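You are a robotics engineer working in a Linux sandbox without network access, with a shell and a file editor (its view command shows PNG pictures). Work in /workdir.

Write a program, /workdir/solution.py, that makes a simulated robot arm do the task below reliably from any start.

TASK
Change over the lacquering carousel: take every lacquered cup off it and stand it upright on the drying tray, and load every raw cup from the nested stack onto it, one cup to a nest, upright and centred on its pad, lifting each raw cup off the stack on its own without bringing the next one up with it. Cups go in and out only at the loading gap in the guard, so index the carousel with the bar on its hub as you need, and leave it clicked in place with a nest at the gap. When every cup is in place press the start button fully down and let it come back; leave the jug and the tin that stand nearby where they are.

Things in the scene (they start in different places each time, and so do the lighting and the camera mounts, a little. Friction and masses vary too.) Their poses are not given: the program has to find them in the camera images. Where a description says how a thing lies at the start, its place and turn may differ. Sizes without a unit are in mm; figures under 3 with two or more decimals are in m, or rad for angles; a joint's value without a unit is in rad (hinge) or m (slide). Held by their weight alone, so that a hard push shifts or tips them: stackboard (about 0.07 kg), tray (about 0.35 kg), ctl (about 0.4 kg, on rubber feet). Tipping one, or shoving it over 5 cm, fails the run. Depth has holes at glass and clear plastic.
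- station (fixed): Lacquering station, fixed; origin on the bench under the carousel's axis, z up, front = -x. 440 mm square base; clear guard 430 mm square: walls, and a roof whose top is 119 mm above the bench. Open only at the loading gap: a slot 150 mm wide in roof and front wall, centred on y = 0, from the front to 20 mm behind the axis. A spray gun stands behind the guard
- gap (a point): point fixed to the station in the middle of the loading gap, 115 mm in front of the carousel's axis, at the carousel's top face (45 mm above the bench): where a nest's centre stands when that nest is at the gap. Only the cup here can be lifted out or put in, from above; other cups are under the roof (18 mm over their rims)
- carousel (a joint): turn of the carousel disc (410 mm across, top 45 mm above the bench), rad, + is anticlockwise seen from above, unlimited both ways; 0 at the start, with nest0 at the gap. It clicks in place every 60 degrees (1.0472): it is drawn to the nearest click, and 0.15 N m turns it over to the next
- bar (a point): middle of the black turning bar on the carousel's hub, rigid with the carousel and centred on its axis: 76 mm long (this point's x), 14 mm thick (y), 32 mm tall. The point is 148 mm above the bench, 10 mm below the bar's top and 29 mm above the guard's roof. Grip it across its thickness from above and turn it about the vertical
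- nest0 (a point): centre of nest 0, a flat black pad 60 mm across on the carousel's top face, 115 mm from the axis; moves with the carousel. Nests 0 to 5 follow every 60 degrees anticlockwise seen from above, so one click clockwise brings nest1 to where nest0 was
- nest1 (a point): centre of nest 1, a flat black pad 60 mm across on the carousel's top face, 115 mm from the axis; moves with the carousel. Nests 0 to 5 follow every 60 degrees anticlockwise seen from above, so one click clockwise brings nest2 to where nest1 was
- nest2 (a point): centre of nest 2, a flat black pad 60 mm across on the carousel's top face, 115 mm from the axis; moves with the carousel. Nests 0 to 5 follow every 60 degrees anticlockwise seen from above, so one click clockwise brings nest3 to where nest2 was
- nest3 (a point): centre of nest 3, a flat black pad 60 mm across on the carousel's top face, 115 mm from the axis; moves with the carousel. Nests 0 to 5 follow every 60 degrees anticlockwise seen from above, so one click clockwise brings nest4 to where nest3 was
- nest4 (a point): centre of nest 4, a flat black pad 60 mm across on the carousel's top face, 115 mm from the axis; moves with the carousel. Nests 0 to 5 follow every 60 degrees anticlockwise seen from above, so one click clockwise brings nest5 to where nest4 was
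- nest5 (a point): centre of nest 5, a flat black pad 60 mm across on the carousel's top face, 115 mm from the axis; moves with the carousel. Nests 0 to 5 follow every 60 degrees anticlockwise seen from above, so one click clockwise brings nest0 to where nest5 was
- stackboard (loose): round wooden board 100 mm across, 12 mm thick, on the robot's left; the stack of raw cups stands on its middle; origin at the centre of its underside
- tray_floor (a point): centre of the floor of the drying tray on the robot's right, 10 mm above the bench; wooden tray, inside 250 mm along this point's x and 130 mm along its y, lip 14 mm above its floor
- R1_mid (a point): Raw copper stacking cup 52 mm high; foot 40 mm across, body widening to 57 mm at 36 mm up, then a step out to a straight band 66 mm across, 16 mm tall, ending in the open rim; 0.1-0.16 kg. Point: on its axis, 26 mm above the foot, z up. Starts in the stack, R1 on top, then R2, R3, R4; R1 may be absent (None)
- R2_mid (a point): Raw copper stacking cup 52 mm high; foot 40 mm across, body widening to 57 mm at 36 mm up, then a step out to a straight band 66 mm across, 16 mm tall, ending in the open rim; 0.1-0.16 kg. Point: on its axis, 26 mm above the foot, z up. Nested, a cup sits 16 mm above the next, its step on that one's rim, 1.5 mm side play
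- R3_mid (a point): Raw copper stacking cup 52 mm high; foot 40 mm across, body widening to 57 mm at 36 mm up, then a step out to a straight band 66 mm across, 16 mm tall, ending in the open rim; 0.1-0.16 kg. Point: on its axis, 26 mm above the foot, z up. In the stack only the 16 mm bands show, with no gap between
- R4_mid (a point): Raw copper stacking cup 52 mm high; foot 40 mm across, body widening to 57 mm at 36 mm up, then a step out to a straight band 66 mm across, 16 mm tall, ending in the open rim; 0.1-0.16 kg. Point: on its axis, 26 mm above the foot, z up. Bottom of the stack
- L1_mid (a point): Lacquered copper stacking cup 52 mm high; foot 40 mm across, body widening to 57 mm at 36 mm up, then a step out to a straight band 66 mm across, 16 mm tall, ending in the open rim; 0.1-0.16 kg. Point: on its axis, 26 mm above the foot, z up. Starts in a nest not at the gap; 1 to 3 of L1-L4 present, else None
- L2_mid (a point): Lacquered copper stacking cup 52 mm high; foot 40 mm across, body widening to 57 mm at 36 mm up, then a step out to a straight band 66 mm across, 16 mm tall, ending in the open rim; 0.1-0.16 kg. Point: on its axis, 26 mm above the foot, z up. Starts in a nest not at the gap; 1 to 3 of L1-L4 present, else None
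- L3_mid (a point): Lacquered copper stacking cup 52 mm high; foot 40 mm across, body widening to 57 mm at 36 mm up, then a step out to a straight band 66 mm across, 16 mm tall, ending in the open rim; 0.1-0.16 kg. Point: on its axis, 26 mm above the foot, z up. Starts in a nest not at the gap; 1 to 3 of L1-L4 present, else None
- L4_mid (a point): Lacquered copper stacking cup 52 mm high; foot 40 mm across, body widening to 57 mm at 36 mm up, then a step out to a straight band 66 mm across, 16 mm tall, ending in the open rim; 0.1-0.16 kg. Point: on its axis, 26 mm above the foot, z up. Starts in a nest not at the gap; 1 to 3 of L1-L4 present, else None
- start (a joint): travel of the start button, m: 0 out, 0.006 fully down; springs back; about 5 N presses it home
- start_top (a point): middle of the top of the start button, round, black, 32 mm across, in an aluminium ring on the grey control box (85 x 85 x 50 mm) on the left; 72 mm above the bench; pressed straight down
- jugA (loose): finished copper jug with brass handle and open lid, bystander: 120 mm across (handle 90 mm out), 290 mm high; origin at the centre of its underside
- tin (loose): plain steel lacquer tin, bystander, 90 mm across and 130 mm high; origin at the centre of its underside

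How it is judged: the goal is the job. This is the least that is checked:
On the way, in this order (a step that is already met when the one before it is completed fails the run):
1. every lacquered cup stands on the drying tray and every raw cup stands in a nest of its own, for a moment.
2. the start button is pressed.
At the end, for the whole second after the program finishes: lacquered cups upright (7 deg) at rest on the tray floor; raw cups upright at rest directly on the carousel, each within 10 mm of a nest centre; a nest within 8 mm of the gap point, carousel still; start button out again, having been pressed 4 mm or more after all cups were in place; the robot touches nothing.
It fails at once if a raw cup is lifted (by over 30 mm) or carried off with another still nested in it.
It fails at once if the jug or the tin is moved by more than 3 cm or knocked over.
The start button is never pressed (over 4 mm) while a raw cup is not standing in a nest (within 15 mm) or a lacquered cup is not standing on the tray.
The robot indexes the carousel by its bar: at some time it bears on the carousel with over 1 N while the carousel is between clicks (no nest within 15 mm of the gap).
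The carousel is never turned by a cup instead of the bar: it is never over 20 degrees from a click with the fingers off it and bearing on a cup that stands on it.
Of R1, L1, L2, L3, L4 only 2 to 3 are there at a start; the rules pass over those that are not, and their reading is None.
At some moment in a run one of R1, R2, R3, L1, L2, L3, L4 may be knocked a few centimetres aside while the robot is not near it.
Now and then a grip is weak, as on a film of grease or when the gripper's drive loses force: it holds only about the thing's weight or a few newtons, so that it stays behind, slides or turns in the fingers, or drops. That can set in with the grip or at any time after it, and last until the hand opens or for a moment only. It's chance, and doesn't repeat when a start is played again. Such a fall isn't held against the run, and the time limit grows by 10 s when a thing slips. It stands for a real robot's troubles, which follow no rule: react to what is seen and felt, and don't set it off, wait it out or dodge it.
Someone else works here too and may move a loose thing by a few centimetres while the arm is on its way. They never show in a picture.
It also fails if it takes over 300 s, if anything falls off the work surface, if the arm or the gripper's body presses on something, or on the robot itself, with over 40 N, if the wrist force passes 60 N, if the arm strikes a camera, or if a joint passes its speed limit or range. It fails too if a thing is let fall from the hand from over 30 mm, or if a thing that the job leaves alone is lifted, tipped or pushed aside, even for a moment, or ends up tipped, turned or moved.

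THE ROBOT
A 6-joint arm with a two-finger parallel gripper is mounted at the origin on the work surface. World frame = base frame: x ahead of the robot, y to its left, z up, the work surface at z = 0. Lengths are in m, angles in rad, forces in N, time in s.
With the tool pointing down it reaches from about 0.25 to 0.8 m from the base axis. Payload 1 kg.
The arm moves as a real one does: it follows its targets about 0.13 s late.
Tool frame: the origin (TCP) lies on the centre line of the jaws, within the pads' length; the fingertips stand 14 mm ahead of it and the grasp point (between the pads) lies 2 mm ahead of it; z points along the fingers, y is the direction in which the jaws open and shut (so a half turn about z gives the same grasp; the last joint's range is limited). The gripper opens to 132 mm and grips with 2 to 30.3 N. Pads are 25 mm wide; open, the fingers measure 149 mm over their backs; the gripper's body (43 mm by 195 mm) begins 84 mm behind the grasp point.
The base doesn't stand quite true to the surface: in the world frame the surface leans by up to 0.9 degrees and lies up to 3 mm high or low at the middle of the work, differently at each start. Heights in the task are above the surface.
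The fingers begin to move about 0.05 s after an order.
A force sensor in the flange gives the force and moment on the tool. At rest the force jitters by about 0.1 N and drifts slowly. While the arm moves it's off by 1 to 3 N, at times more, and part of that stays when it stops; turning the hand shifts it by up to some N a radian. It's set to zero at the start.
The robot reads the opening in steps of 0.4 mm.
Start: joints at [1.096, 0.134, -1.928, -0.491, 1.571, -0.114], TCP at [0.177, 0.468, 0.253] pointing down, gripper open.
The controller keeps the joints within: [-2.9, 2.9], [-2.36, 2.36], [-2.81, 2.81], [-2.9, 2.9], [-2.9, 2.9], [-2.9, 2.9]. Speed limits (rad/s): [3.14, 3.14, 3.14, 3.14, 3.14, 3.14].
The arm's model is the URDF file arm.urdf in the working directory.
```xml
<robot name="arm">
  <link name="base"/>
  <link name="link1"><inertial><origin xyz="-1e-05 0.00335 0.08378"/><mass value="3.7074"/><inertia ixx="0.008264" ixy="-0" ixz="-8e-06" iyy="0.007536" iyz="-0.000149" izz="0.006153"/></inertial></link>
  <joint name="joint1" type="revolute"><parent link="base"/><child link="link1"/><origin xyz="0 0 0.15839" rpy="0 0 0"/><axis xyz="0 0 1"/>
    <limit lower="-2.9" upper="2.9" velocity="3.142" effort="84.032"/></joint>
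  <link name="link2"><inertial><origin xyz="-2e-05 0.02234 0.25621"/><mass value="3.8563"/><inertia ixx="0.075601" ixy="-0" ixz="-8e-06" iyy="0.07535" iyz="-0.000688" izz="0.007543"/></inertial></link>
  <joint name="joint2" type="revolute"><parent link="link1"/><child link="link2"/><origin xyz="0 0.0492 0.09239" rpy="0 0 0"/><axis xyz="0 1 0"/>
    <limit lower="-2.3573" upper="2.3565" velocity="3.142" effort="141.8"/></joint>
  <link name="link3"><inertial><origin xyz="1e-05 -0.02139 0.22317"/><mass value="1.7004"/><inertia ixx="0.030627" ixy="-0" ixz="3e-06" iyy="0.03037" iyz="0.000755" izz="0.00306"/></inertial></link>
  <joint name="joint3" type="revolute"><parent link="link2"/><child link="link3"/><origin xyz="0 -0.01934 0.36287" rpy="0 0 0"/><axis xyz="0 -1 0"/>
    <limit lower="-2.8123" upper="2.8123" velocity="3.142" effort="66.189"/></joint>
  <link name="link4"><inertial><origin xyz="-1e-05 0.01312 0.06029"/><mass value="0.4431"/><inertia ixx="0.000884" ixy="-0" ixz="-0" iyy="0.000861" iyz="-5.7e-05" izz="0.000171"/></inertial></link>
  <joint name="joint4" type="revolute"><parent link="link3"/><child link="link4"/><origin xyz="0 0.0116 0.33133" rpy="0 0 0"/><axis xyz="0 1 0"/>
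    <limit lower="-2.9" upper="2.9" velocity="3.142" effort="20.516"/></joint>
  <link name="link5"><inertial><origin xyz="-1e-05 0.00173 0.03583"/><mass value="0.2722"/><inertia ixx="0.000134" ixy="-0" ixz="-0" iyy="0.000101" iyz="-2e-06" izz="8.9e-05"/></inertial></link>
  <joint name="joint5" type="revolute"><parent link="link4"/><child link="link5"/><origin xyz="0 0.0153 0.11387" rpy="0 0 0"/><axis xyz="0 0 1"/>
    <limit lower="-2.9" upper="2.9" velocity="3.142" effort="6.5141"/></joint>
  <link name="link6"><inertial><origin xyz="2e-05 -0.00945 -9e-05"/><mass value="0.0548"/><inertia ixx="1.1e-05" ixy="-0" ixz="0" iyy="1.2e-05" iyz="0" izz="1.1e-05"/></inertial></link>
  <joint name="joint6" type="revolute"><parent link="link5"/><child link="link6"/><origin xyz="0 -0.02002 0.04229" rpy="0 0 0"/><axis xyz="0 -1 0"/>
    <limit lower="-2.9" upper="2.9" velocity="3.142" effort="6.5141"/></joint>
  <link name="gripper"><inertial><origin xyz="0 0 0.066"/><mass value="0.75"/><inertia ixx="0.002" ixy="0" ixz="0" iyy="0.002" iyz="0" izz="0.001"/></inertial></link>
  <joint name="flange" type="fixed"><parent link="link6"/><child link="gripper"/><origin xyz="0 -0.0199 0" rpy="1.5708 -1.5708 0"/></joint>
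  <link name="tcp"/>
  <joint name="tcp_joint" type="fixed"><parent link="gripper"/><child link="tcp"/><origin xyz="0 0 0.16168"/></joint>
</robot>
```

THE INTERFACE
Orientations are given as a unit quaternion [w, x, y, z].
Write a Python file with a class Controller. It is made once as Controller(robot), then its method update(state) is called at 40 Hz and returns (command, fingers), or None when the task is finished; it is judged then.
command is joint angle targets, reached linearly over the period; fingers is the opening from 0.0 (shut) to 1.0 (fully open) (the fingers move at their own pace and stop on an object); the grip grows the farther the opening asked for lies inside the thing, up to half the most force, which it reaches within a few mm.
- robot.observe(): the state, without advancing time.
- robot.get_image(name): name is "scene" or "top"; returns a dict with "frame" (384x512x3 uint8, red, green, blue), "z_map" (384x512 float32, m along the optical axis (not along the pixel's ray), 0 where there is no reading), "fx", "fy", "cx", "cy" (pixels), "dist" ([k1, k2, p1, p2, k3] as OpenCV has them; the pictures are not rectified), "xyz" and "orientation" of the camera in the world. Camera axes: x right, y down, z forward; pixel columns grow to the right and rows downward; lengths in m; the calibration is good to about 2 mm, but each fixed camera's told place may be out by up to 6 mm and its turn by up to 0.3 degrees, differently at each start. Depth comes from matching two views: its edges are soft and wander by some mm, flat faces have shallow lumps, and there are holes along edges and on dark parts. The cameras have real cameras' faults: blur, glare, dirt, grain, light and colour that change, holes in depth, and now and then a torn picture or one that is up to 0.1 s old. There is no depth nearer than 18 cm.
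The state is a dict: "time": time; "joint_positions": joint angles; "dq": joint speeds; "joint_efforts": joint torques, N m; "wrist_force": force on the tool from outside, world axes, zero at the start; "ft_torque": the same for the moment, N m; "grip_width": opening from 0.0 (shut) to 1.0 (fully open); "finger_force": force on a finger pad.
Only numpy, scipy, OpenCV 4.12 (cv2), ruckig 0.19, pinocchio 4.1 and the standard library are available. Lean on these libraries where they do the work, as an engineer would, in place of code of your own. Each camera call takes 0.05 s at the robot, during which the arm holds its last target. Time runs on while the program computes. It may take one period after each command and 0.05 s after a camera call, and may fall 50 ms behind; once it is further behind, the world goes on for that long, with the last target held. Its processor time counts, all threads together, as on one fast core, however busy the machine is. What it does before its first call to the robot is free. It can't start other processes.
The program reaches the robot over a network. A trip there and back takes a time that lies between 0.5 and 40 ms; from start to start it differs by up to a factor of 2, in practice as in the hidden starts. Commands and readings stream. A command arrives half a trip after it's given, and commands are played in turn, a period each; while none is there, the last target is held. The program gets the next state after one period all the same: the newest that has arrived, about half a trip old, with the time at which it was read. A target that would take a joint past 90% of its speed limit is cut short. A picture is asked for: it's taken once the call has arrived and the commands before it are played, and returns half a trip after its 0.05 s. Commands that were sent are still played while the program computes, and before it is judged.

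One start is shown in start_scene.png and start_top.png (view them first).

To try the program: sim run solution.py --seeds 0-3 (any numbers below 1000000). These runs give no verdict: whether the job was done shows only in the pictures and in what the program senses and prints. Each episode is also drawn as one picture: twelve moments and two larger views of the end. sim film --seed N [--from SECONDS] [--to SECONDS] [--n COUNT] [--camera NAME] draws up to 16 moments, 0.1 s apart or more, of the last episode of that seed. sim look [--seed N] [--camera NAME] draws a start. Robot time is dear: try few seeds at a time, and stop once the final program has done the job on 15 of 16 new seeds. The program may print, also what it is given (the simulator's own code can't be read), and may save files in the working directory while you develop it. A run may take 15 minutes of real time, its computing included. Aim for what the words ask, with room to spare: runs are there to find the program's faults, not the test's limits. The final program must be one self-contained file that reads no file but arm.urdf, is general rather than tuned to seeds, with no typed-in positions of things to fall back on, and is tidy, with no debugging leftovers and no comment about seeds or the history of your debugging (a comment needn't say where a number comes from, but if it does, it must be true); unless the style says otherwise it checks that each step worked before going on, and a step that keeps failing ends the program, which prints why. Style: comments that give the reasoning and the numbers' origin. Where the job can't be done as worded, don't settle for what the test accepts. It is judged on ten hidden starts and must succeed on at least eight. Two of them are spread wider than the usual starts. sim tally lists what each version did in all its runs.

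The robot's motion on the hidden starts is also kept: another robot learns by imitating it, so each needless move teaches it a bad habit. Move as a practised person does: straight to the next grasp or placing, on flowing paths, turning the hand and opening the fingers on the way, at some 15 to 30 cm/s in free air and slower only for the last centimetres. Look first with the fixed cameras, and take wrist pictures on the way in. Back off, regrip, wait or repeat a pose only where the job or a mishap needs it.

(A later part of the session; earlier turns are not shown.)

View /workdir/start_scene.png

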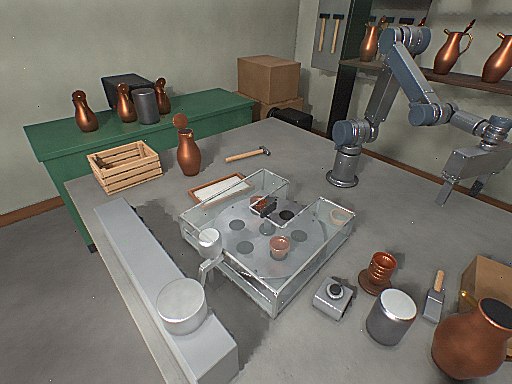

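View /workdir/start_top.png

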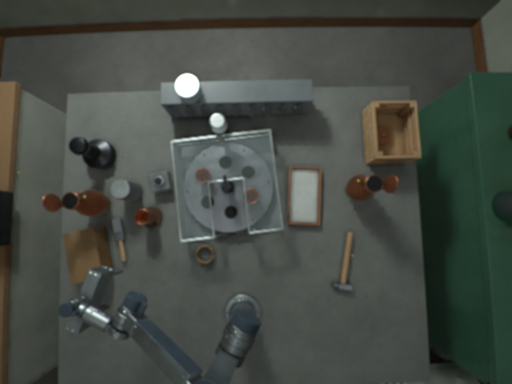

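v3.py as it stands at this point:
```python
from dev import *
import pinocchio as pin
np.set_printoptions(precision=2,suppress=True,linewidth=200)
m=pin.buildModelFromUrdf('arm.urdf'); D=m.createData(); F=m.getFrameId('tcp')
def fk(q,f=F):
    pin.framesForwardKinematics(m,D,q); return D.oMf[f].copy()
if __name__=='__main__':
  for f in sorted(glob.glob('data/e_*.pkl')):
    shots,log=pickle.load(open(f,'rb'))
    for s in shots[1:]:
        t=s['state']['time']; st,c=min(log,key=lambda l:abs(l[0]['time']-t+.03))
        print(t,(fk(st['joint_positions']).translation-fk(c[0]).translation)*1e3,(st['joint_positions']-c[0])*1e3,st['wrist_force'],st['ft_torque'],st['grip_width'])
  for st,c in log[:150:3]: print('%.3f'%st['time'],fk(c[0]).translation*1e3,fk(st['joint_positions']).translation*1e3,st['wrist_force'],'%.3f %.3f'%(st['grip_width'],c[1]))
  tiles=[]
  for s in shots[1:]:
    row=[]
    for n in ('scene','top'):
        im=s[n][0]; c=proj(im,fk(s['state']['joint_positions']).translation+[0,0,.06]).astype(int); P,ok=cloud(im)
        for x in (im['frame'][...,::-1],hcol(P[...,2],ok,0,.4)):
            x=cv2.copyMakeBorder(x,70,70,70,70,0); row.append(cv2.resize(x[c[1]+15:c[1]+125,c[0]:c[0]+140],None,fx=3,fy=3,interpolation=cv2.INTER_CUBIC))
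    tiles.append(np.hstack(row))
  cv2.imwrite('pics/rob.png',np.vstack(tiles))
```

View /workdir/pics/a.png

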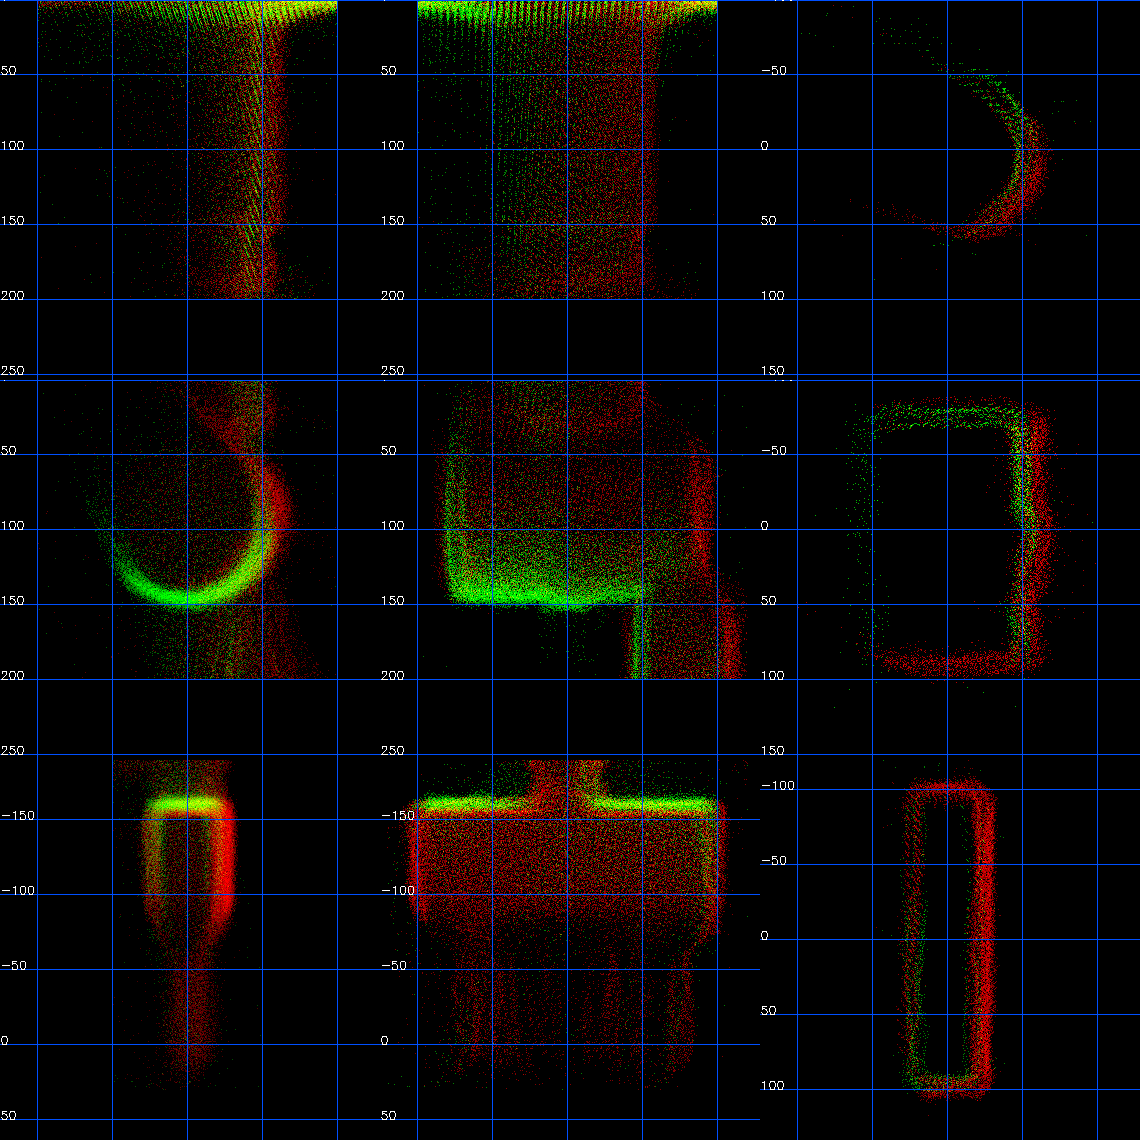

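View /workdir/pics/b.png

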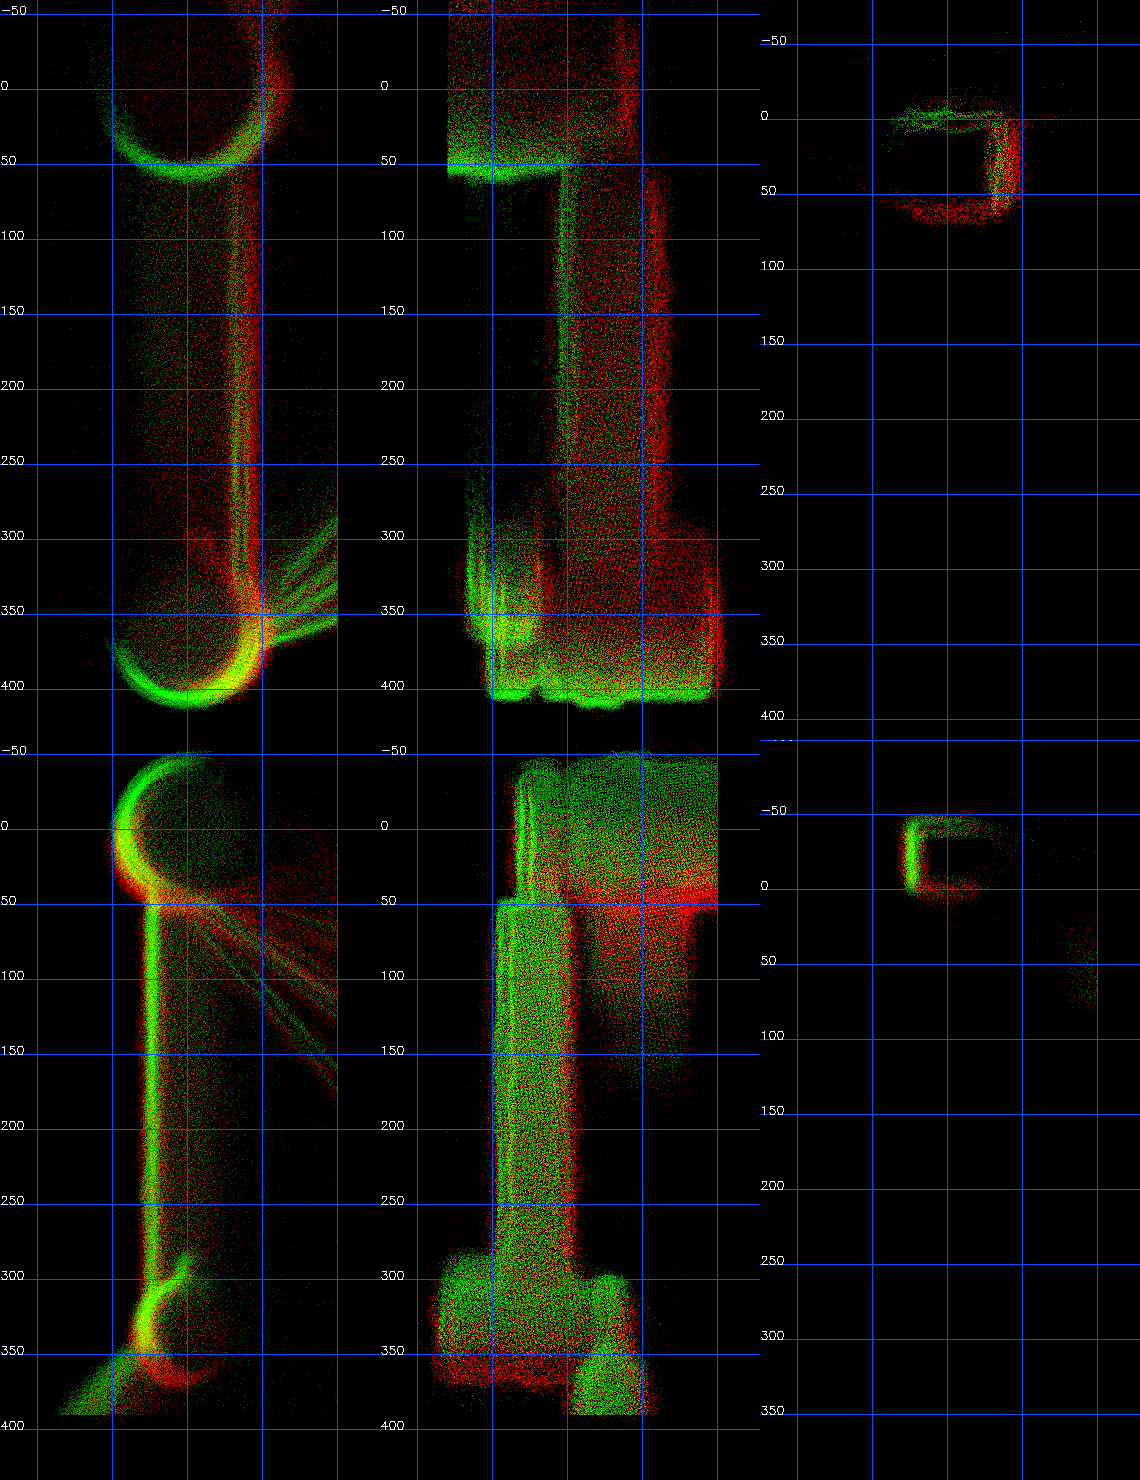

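```bash
cd /workdir; cat > ba.py <<'E'
from v3 import *
# patches: link, pts, normals, param name
def face(l,ax,sg,val,r1,r2,name,st=.006):
    o=[i for i in range(3) if i!=ax]
    a,b=np.meshgrid(np.arange(r1[0],r1[1]+1e-6,st),np.arange(r2[0],r2[1]+1e-6,st))
    P=np.zeros((a.size,3)); P[:,o[0]]=a.ravel(); P[:,o[1]]=b.ravel(); P[:,ax]=val; N=np.zeros_like(P); N[:,ax]=sg
    return l,P,N,name
def cyl(l,ax,c,r,rng,name,st=.006):
    o=[i for i in range(3) if i!=ax]
    a,b=np.meshgrid(np.arange(0,2*np.pi,st/r),np.arange(rng[0],rng[1]+1e-6,st))
    N=np.zeros((a.size,3)); N[:,o[0]]=np.cos(a.ravel()); N[:,o[1]]=np.sin(a.ravel()); P=N*r+c; P[:,ax]=b.ravel()
    return l,P,N,name
pat=[cyl('base',2,[0,0,0],.051,(.035,.13),'base'),cyl('link1',1,[0,0,.09239],.053,(-.062,.03),'sh'),
 face('link1',1,-1,-.075,(-.024,.024),(.068,.116),'shcap'),
 cyl('link4',2,[0,.0153,0],.024,(.055,.095),'wr')]
for s in (1,-1):
    pat+=[face('link2',0,s,.035*s,(.012,.048),(.08,.27),'ux'),face('link2',1,s,.03+.03*s,(-.024,.024),(.08,.27),'uy%+d'%s),
          face('link3',0,s,.023*s,(-.033,-.009),(.07,.27),'fx'),face('link3',1,s,-.021+.021*s,(-.012,.012),(.07,.27),'fy%+d'%s),
          face('tcp',0,s,.0215*s,(-.084,.084),(-.15,-.094),'gx'),face('tcp',1,s,.0975*s,(-.012,.012),(-.15,-.094),'gy'),
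          face('tcp',2,-1,-.1617,(-.012,.012),(.039,.087) if s>0 else (-.087,-.039),'gz')]
names=sorted({p[3] for p in pat})
def prep(shot):
    out=[]
    W=[];NN=[];I=[]
    for l,P,N,n in pat:
        T=fk(shot['state']['joint_positions'],m.getFrameId(l)); W.append(P@T.rotation.T+T.translation); NN.append(N@T.rotation.T); I.append(np.full(len(P),names.index(n)))
    for n in ('top','scene'):
        z=np.stack([i['z_map'] for i in shot[n]]); z=np.where((z>0).all(0),z.mean(0),np.nan).astype(np.float32)
        out.append((shot[n][0],z,np.vstack(W),np.vstack(NN),np.concatenate(I)))
    return out
gx,gy=np.meshgrid(np.arange(.1,.8,.015),np.arange(-.55,.55,.015)); G=np.c_[gx.ravel(),gy.ravel()]
def resid(v,x,S,N):
    im,z=v[:2]; K,R=KR(im); R=Rot.from_rotvec(x[3:6]).as_matrix()@R; c=im['xyz']+x[:3]
    C=(S-c)@R; uv=cv2.projectPoints(C,np.zeros(3),np.zeros(3),K,im['dist'])[0].astype(np.float32)
    zz=cv2.remap(z,uv[...,0],uv[...,1],cv2.INTER_LINEAR,borderValue=np.nan).ravel()*(1+x[6])
    d=(S-c)*(zz/C[:,2])[:,None]; r=((c+d-S)*N).sum(1)
    cs=-((S-c)*N).sum(1)/np.linalg.norm(S-c,axis=1)
    ok=np.isfinite(r)&(cs>.4); r[~ok]=1; d[~ok]=0
    return r,np.c_[N,np.cross(d,N),(d*N).sum(1)]
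def solve(seeds,shape,fit_shape):
    n=len(seeds)*17+len(names); X=np.zeros(n); X[-len(names):]=shape
    pri=np.r_[np.tile(np.r_[np.tile([.0035]*3+[.002]*3+[.002],2),.01,.01,.003],len(seeds)),np.full(len(names),.01 if fit_shape else 1e-7)]; X0=X.copy()
    for t in (.02,.015,.01,.007,.006,.005,.005,.005):
        H=np.diag(1/pri**2); g=(X-X0)/pri**2; stats={}
        for si,shots in enumerate(seeds):
            o=si*17; pl=X[o+14:o+17]
            for hi,sh in enumerate(shots):
                for k,v in enumerate(sh):
                    x=X[o+7*k:o+7*k+7]; I=v[4]
                    r,J=resid(v,x,v[2]+v[3]*X[-len(names):][I][:,None],v[3]); w=np.clip(1-(r/t)**2,0,1)**2/.006**2
                    J=np.c_[J,-np.eye(len(names))[I]]; ix=np.r_[o+7*k:o+7*k+7,n-len(names):n]
                    H[np.ix_(ix,ix)]+=J.T@(J*w[:,None]); g[ix]+=J.T@(w*r)
                    for i,nm in enumerate(names):
                        q=(I==i)&(w>0)
                        if q.sum()>12: stats.setdefault((nm,k),[]).append(r[q].mean()*1e3)
                    A=np.c_[G[:,0]-.5,G[:,1],np.ones(len(G))]
                    r,J=resid(v,x,np.c_[G,A@pl],np.tile([0,0,1.],(len(G),1))); w=np.clip(1-(r/t)**2,0,1)**2/.008**2/len(shots)
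                    J=np.c_[J,-A]; ix=np.r_[o+7*k:o+7*k+7,o+14:o+17]
                    H[np.ix_(ix,ix)]+=J.T@(J*w[:,None]); g[ix]+=J.T@(w*r)
        X-=np.linalg.solve(H,g)
    return X,stats
def corr(v,x,P):
    c=v[0]['xyz']; return (x[:3]+np.cross(x[3:6],P-c)+x[6]*(P-c))*1e3
if __name__=='__main__':
    E=[[prep(s) for s in pickle.load(open(f,'rb'))[0]] for f in sorted(glob.glob('data/e_*.pkl'))]
    Gs=[[prep(pickle.load(open(f,'rb')))] for f in sorted(glob.glob('data/g_*.pkl'))]
    X,st=solve(E+Gs,np.zeros(len(names)),True); shape=X[-len(names):]
    print(dict(zip(names,(shape*1e3).round(2).tolist())))
    for k in sorted(st): print(k,len(st[k]),'%.2f %.2f'%(np.mean(st[k]),np.std(st[k])))
    print(X[:-len(names)].reshape(-1,17)*1e3)
    pts=np.array([[.38,.28,.1],[.53,0,.1],[.45,-.35,.02]])
    for i,e in enumerate(E):
        for nsh in (1,2):
            Y,_=solve([e[:nsh]],shape,False)
            print(i,nsh,[ (corr(e[0][k],Y[7*k:7*k+7],pts)-corr(e[0][k],X[17*i+7*k:17*i+7*k+7],pts)).ravel() for k in (0,1)], (Y[14:17]-X[17*i+14:17*i+17])*1e3)
E
python3 ba.py
```

```text
{'base': 1.61, 'fx': 2.55, 'fy+1': -2.37, 'fy-1': 2.85, 'gx': -0.37, 'gy': -0.21, 'gz': 0.2, 'sh': 1.49, 'shcap': 2.57, 'ux': 1.09, 'uy+1': -3.08, 'uy-1': 3.25, 'wr': -0.89}
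('base', 1) 34 -0.05 0.50
('fx', 0) 37 0.03 0.30
('fx', 1) 34 -0.13 0.38
('fy+1', 1) 9 -0.07 0.36
('fy-1', 0) 19 0.04 0.35
('fy-1', 1) 19 0.01 0.34
('gx', 0) 4 1.63 0.77
('gx', 1) 33 -0.22 0.64
('gy', 1) 31 -0.01 0.71
('gz', 0) 37 0.04 0.38
('gz', 1) 10 0.01 0.62
('sh', 0) 34 0.15 0.37
('sh', 1) 36 0.18 0.67
('shcap', 1) 19 -0.05 1.12
('ux', 0) 6 0.19 0.50
('ux', 1) 34 -0.04 0.37
('uy+1', 1) 9 -0.04 0.28
('uy-1', 0) 19 -0.04 0.26
('uy-1', 1) 19 -0.01 0.46
('wr', 0) 37 0.03 0.48
('wr', 1) 28 -0.14 0.48
[[ -1.45  -0.22   3.46  -1.67  -0.02   0.52   2.62  -0.09   0.82   3.16  -0.36   3.96   5.43  -4.31  10.41   3.62   1.95]
 [  2.71  -0.22   0.64   2.84  -0.53   0.39  -0.02  -1.21  -1.08   5.32  -1.44   1.25   3.05   5.    -3.12  -5.92   1.76]
 [  2.98  -3.25   0.56  -1.95  -2.6    0.83  -1.99  -3.04  -1.55  -0.41  -0.16   1.9   -2.06   3.47   2.87  11.73   2.46]
 [  4.2    1.42   2.8    0.95   1.56  -0.88  -1.03   0.16  -0.39  -0.04  -1.12  -3.02   2.25   0.5    7.71  11.9    2.51]
 [  3.88   0.49  -1.55   0.17  -1.44   0.46   0.01   1.93   3.06  -0.02  -0.43  -1.04  -1.28   2.05   3.54  -5.98  -3.25]
 [ -2.38   0.13  -2.48  -1.7   -1.64   0.73  -1.43   1.16   1.48   2.3   -2.76   1.53   2.13   0.51   1.83  12.15  -1.38]
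 [ -0.84  -0.06  -0.     1.    -1.32   0.26  -1.97  -0.65  -0.57  -1.06  -0.76   1.63  -0.98   1.62  15.41   1.75  -2.17]
 [  0.48  -0.34   2.13  -3.85   2.06   0.24  -0.2    1.78  -2.15   3.13   1.75   3.38   0.67  -1.54   9.91  -8.14   0.93]
 [ -3.82  -1.6   -1.45  -0.16   1.64  -0.4   -0.33   2.88  -0.44   2.78  -4.56   1.1    0.38   2.9    2.53   9.98  -0.25]
 [ -1.13  -1.1    1.74  -0.64  -0.55   0.92  -0.7   -3.36   1.23  -0.09   0.65  -2.8   -0.57   3.    -0.04  11.98   0.67]
 [  2.05  -2.46   4.01   0.74  -1.11   1.85  -3.62   1.36   0.78  -2.58  -0.47  -2.17  -0.66  -0.26  -9.86  -2.33   2.3 ]
 [  2.25  -2.43   0.23  -3.06  -2.23  -0.1   -3.3   -1.66   0.59   3.92  -1.04   0.91  -0.6    2.43 -11.75   0.99  -0.21]
 [ -4.07  -1.12  -1.03  -0.61   0.55   1.96  -1.07   2.41   3.19  -4.91  -1.87  -2.42   2.31  -1.44  -1.95   9.76   1.81]
 [  1.6   -4.7   -1.82   0.89  -1.18  -0.55  -0.8    0.95  -1.02   1.15  -2.88   0.38  -1.31   1.54   7.42  -4.87  -0.15]
 [ -6.43  -3.67   0.1    0.32   0.55   1.8    0.61   2.96  -0.25  -0.05  -3.83   0.73  -0.23   3.34  -9.52  -5.28  -0.86]
 [ -1.91   2.59  -0.87  -1.49  -0.71  -0.19  -0.53  -2.57  -0.15   2.18   1.05   1.76   1.16   1.46  -5.21  -3.36   0.1 ]
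 [ -1.08  -2.77  -0.41  -0.44   0.89   0.37  -1.05   6.12  -0.1    1.24   0.85   0.88   0.82  -2.53  -6.64   3.98   0.23]
 [ -1.37   2.72   0.01  -2.14  -0.51   1.86  -0.3    1.05  -3.15  -0.66  -1.04   3.12   0.69  -0.35 -10.65   6.84   1.85]
 [  1.58  -0.3   -2.34   3.04   0.27  -2.21   3.85  -3.78  -0.26  -2.15  -0.92   1.32  -1.77   2.39  -9.82   1.63   3.77]]
0 1 [array([ 0.12,  0.99, -0.51, -0.12,  0.98, -0.86, -0.41,  1.22, -1.02]), array([ 1.53, -0.82, -0.4 ,  1.26, -1.76, -0.19,  0.47, -2.35, -0.54])] [ 0.73  0.02 -0.34]
0 2 [array([ 0.09,  0.63, -0.05, -0.19,  0.65, -0.34, -0.45,  0.92, -0.53]), array([ 0.95, -0.88, -0.07,  0.66, -1.47,  0.12,  0.07, -1.76, -0.07])] [ 0.26  0.25 -0.07]
1 1 [array([ 0.12,  0.33, -0.16, -0.02,  0.55,  0.03, -0.03,  0.76,  0.48]), array([-0.01, -0.46, -0.24, -0.55, -0.54,  0.02, -1.1 , -0.31,  0.52])] [-0.04 -0.98  0.08]
1 2 [array([-0.04, -0.22,  0.26, -0.21,  0.03,  0.53, -0.15,  0.3 ,  0.88]), array([-0.16, -0.34,  0.26, -0.63, -0.31,  0.4 , -1.03,  0.  ,  0.74])] [-0.13 -0.65  0.49]
2 1 [array([-0.46, -0.18,  0.06, -0.52, -0.16,  0.01, -0.62, -0.11,  0.13]), array([-0.01,  0.1 , -0.09,  0.09,  0.12,  0.09,  0.2 ,  0.01,  0.25])] [ 0.16 -0.39  0.1 ]
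2 2 [array([-0.28,  0.16, -0.02, -0.32,  0.25, -0.04, -0.32,  0.35,  0.06]), array([-0.02,  0.29, -0.15,  0.18,  0.38,  0.07,  0.43,  0.26,  0.32])] [ 0.24 -0.32 -0.01]
```

```bash
cd /workdir; cat > v5.py <<'E'
from v3 import *
def chroma(f):
    f=cv2.GaussianBlur(f.astype(np.float32),(0,0),.7); return (f[...,0]-(f[...,1]+f[...,2])/2)/(f.sum(2)/3+15)
t=[]
for f in sorted(glob.glob('data/g_*.pkl')):
    d=pickle.load(open(f,'rb')); row=[]
    for n in ('top','scene'):
        im=d[n][0]; c=proj(im,np.array([.52,0.,.07])).astype(int)
        sl=np.s_[c[1]-55:c[1]+55,c[0]-60:c[0]+60]
        ch=chroma(im['frame'])[sl]; ch-=np.median(ch)
        row+=[im['frame'][sl][...,::-1],hcol(ch,ch>-9,-.1,.4)]
    t.append(cv2.resize(np.hstack(row),None,fx=2,fy=2))
cv2.imwrite('pics/a.png',np.vstack([np.hstack(t[i*2:i*2+2]) for i in range(8)]))
rows=[]
for f in sorted(glob.glob('data/e_*.pkl')):
    shots=pickle.load(open(f,'rb'))[0]
    rows.append(np.hstack([cv2.resize(s['scene'][0]['frame'][215:315,320:420,::-1],None,fx=4,fy=4,interpolation=cv2.INTER_CUBIC) for s in (shots[0],shots[3],shots[4],shots[5])]))
cv2.imwrite('pics/b.png',np.vstack(rows))
E
python3 v5.py
```

View /workdir/pics/a.png

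View /workdir/pics/b.png

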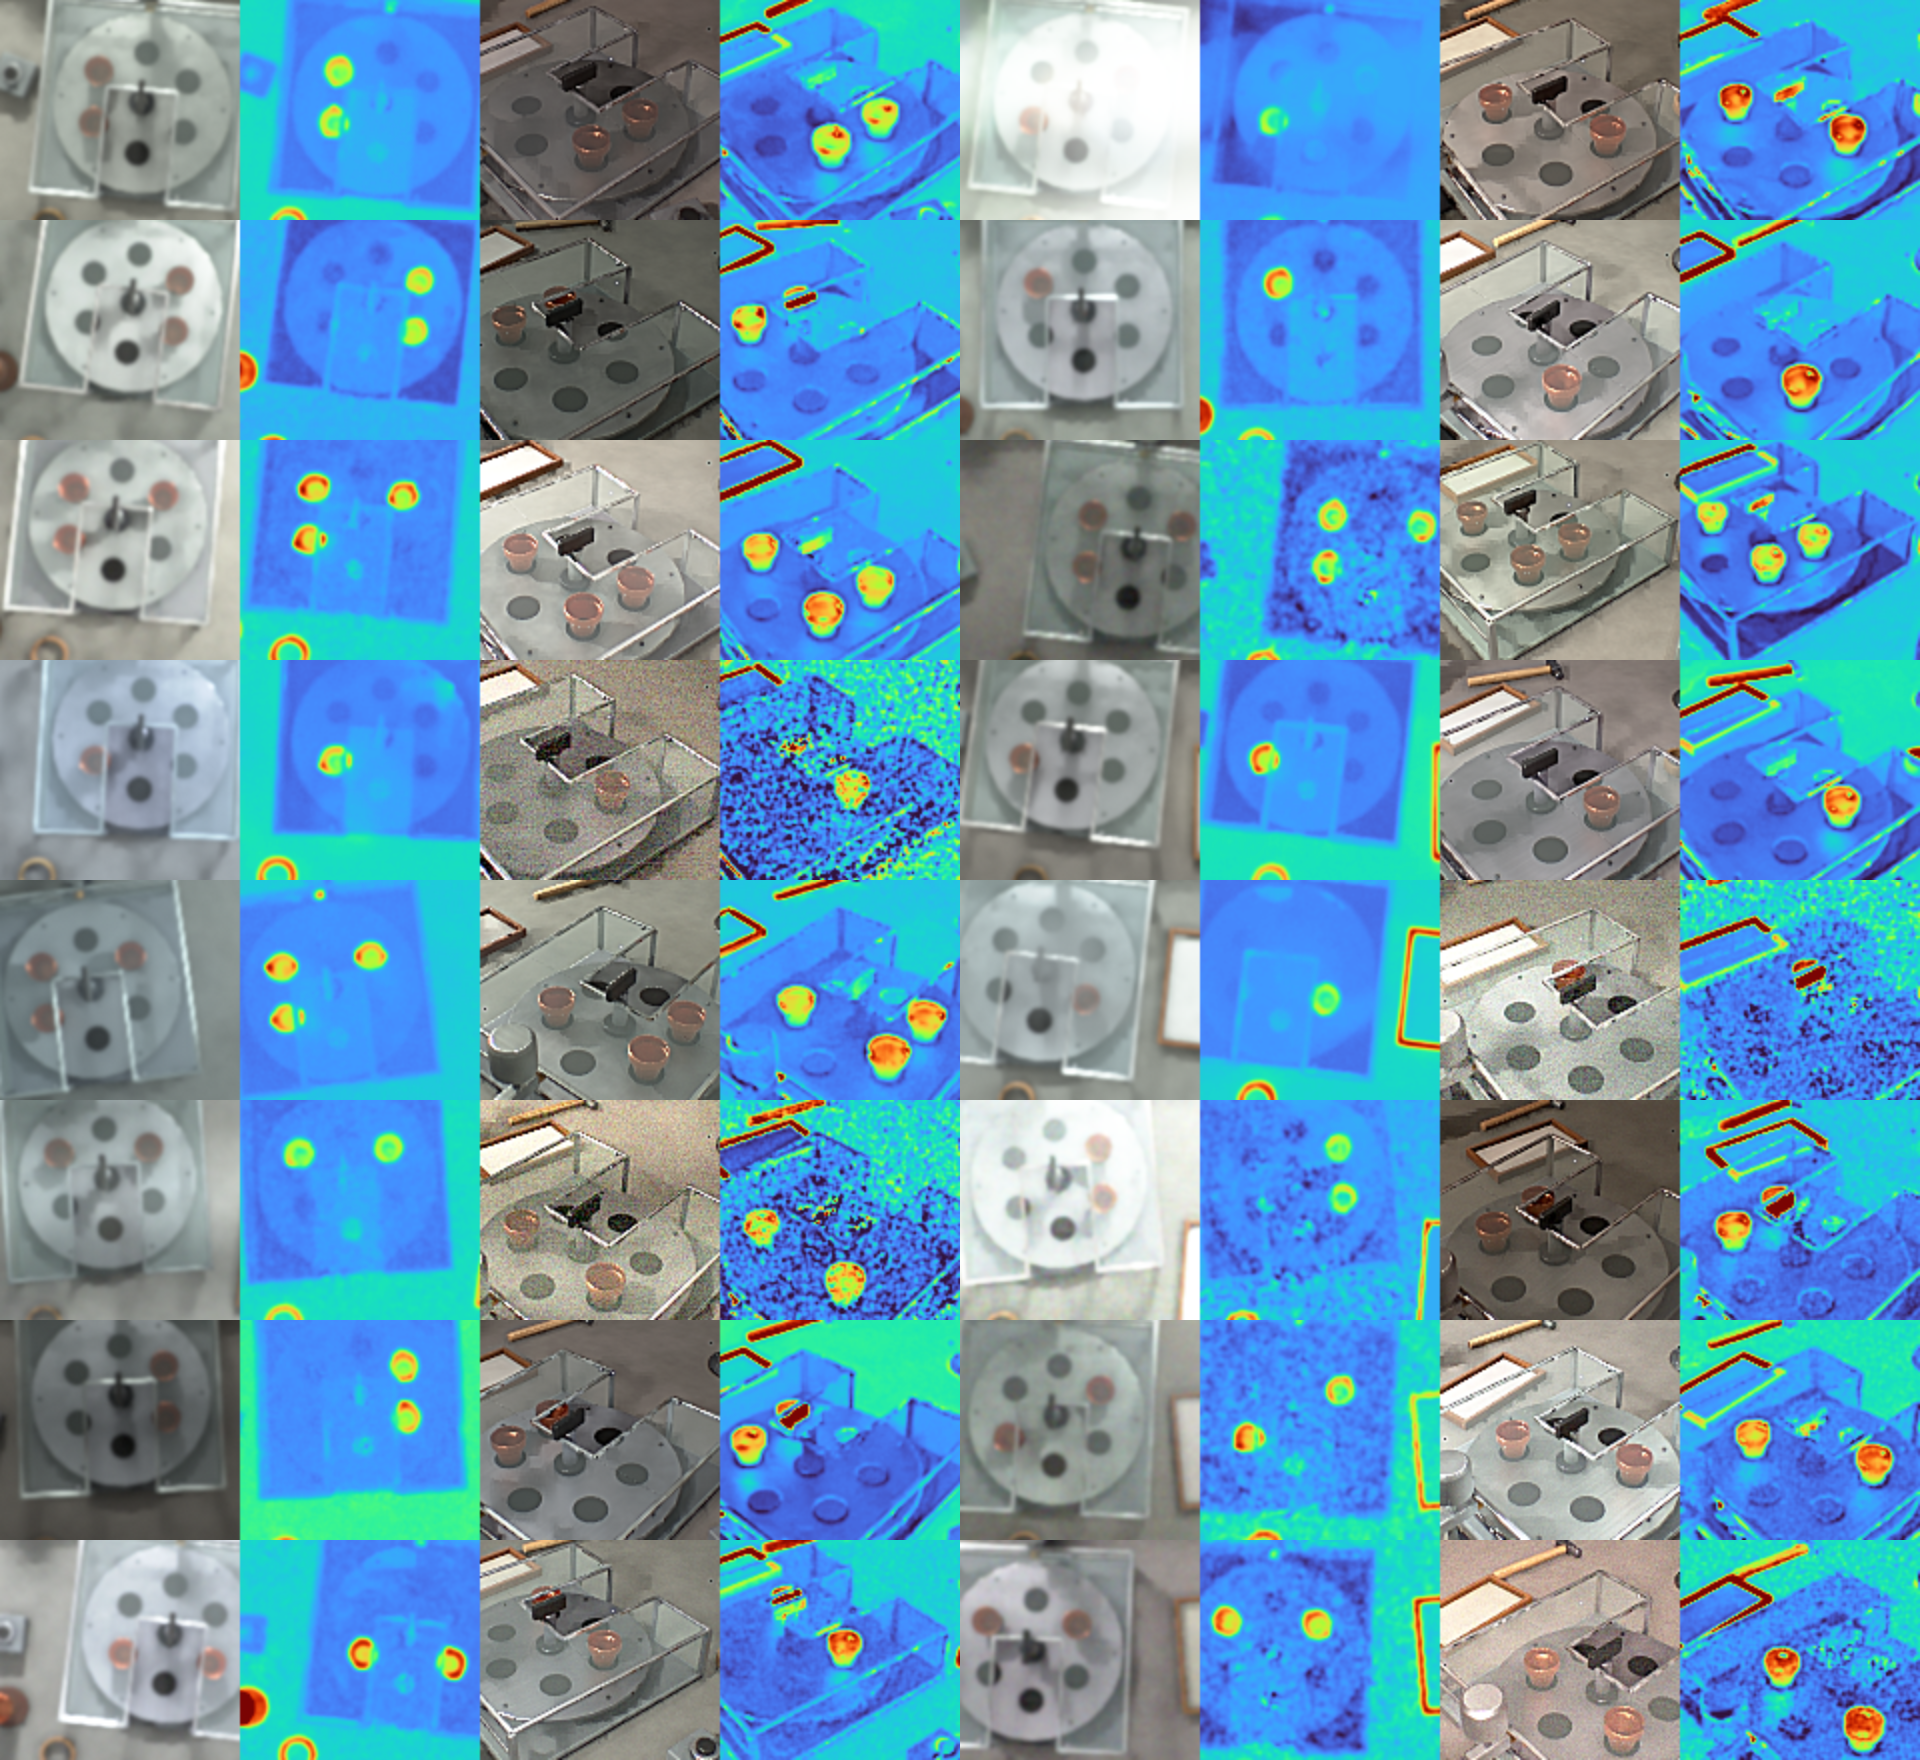

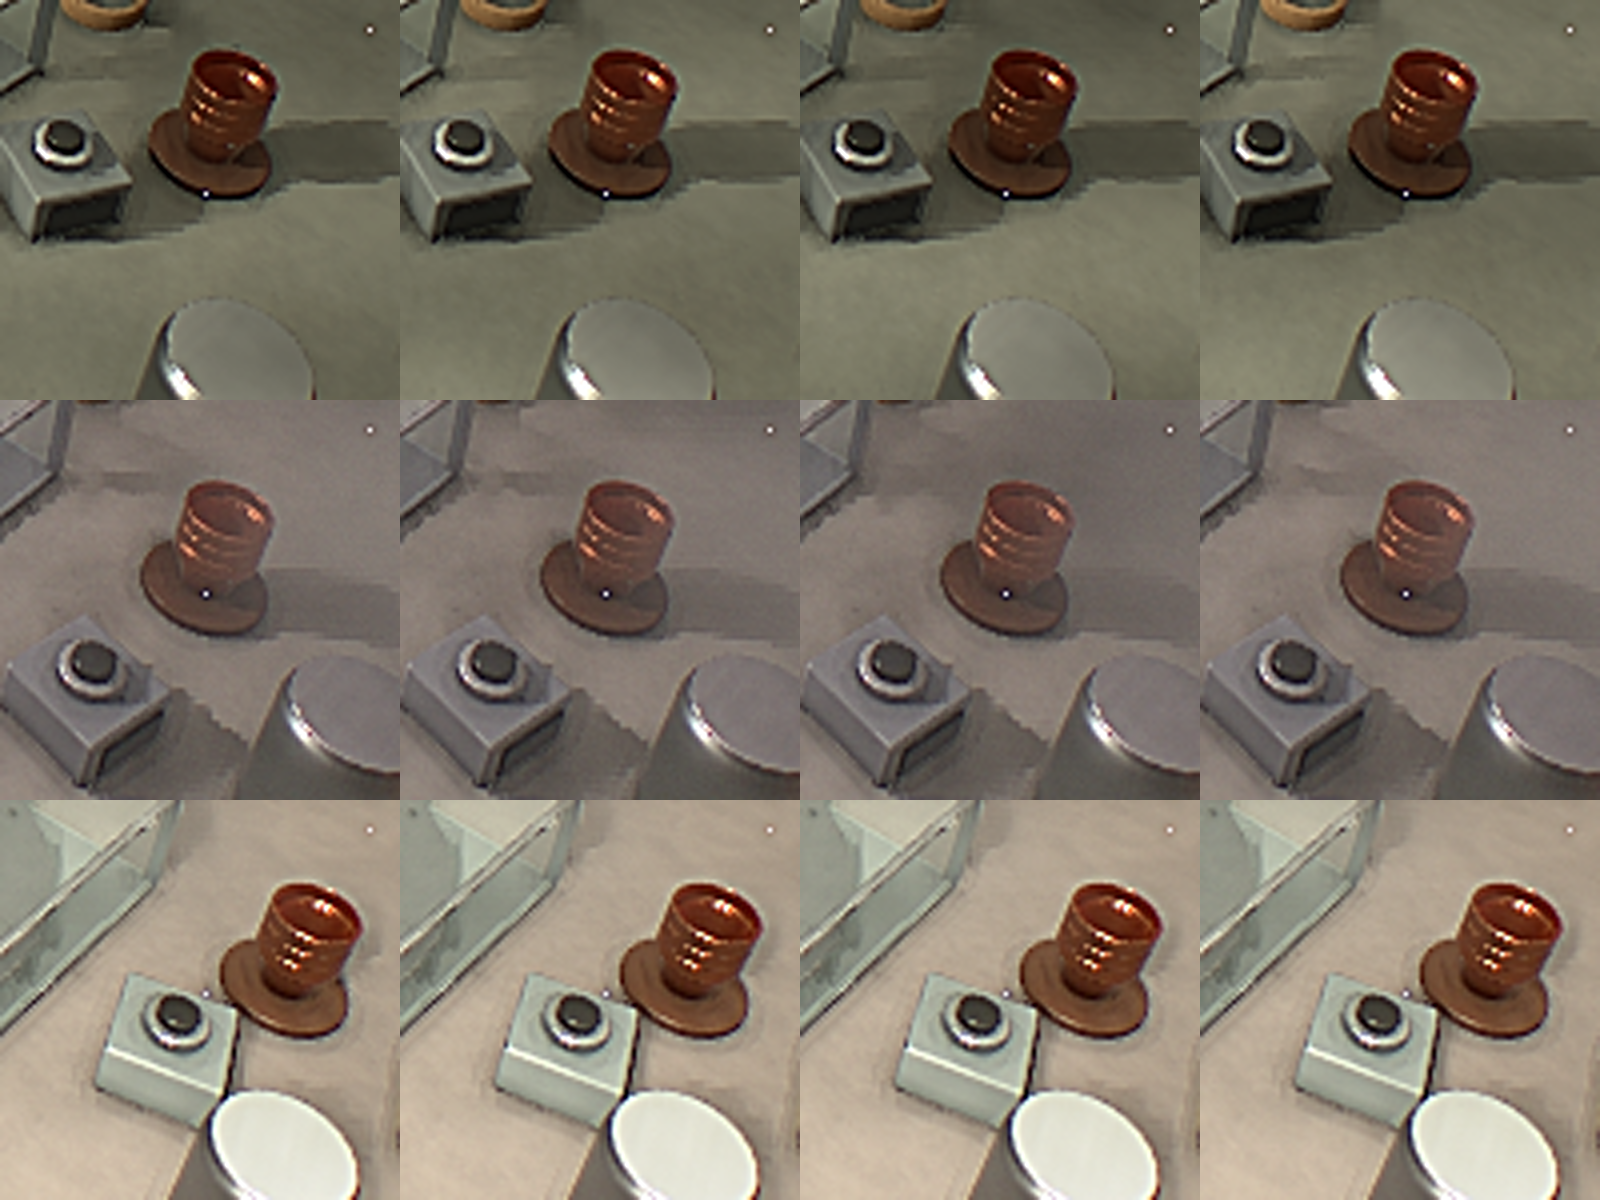

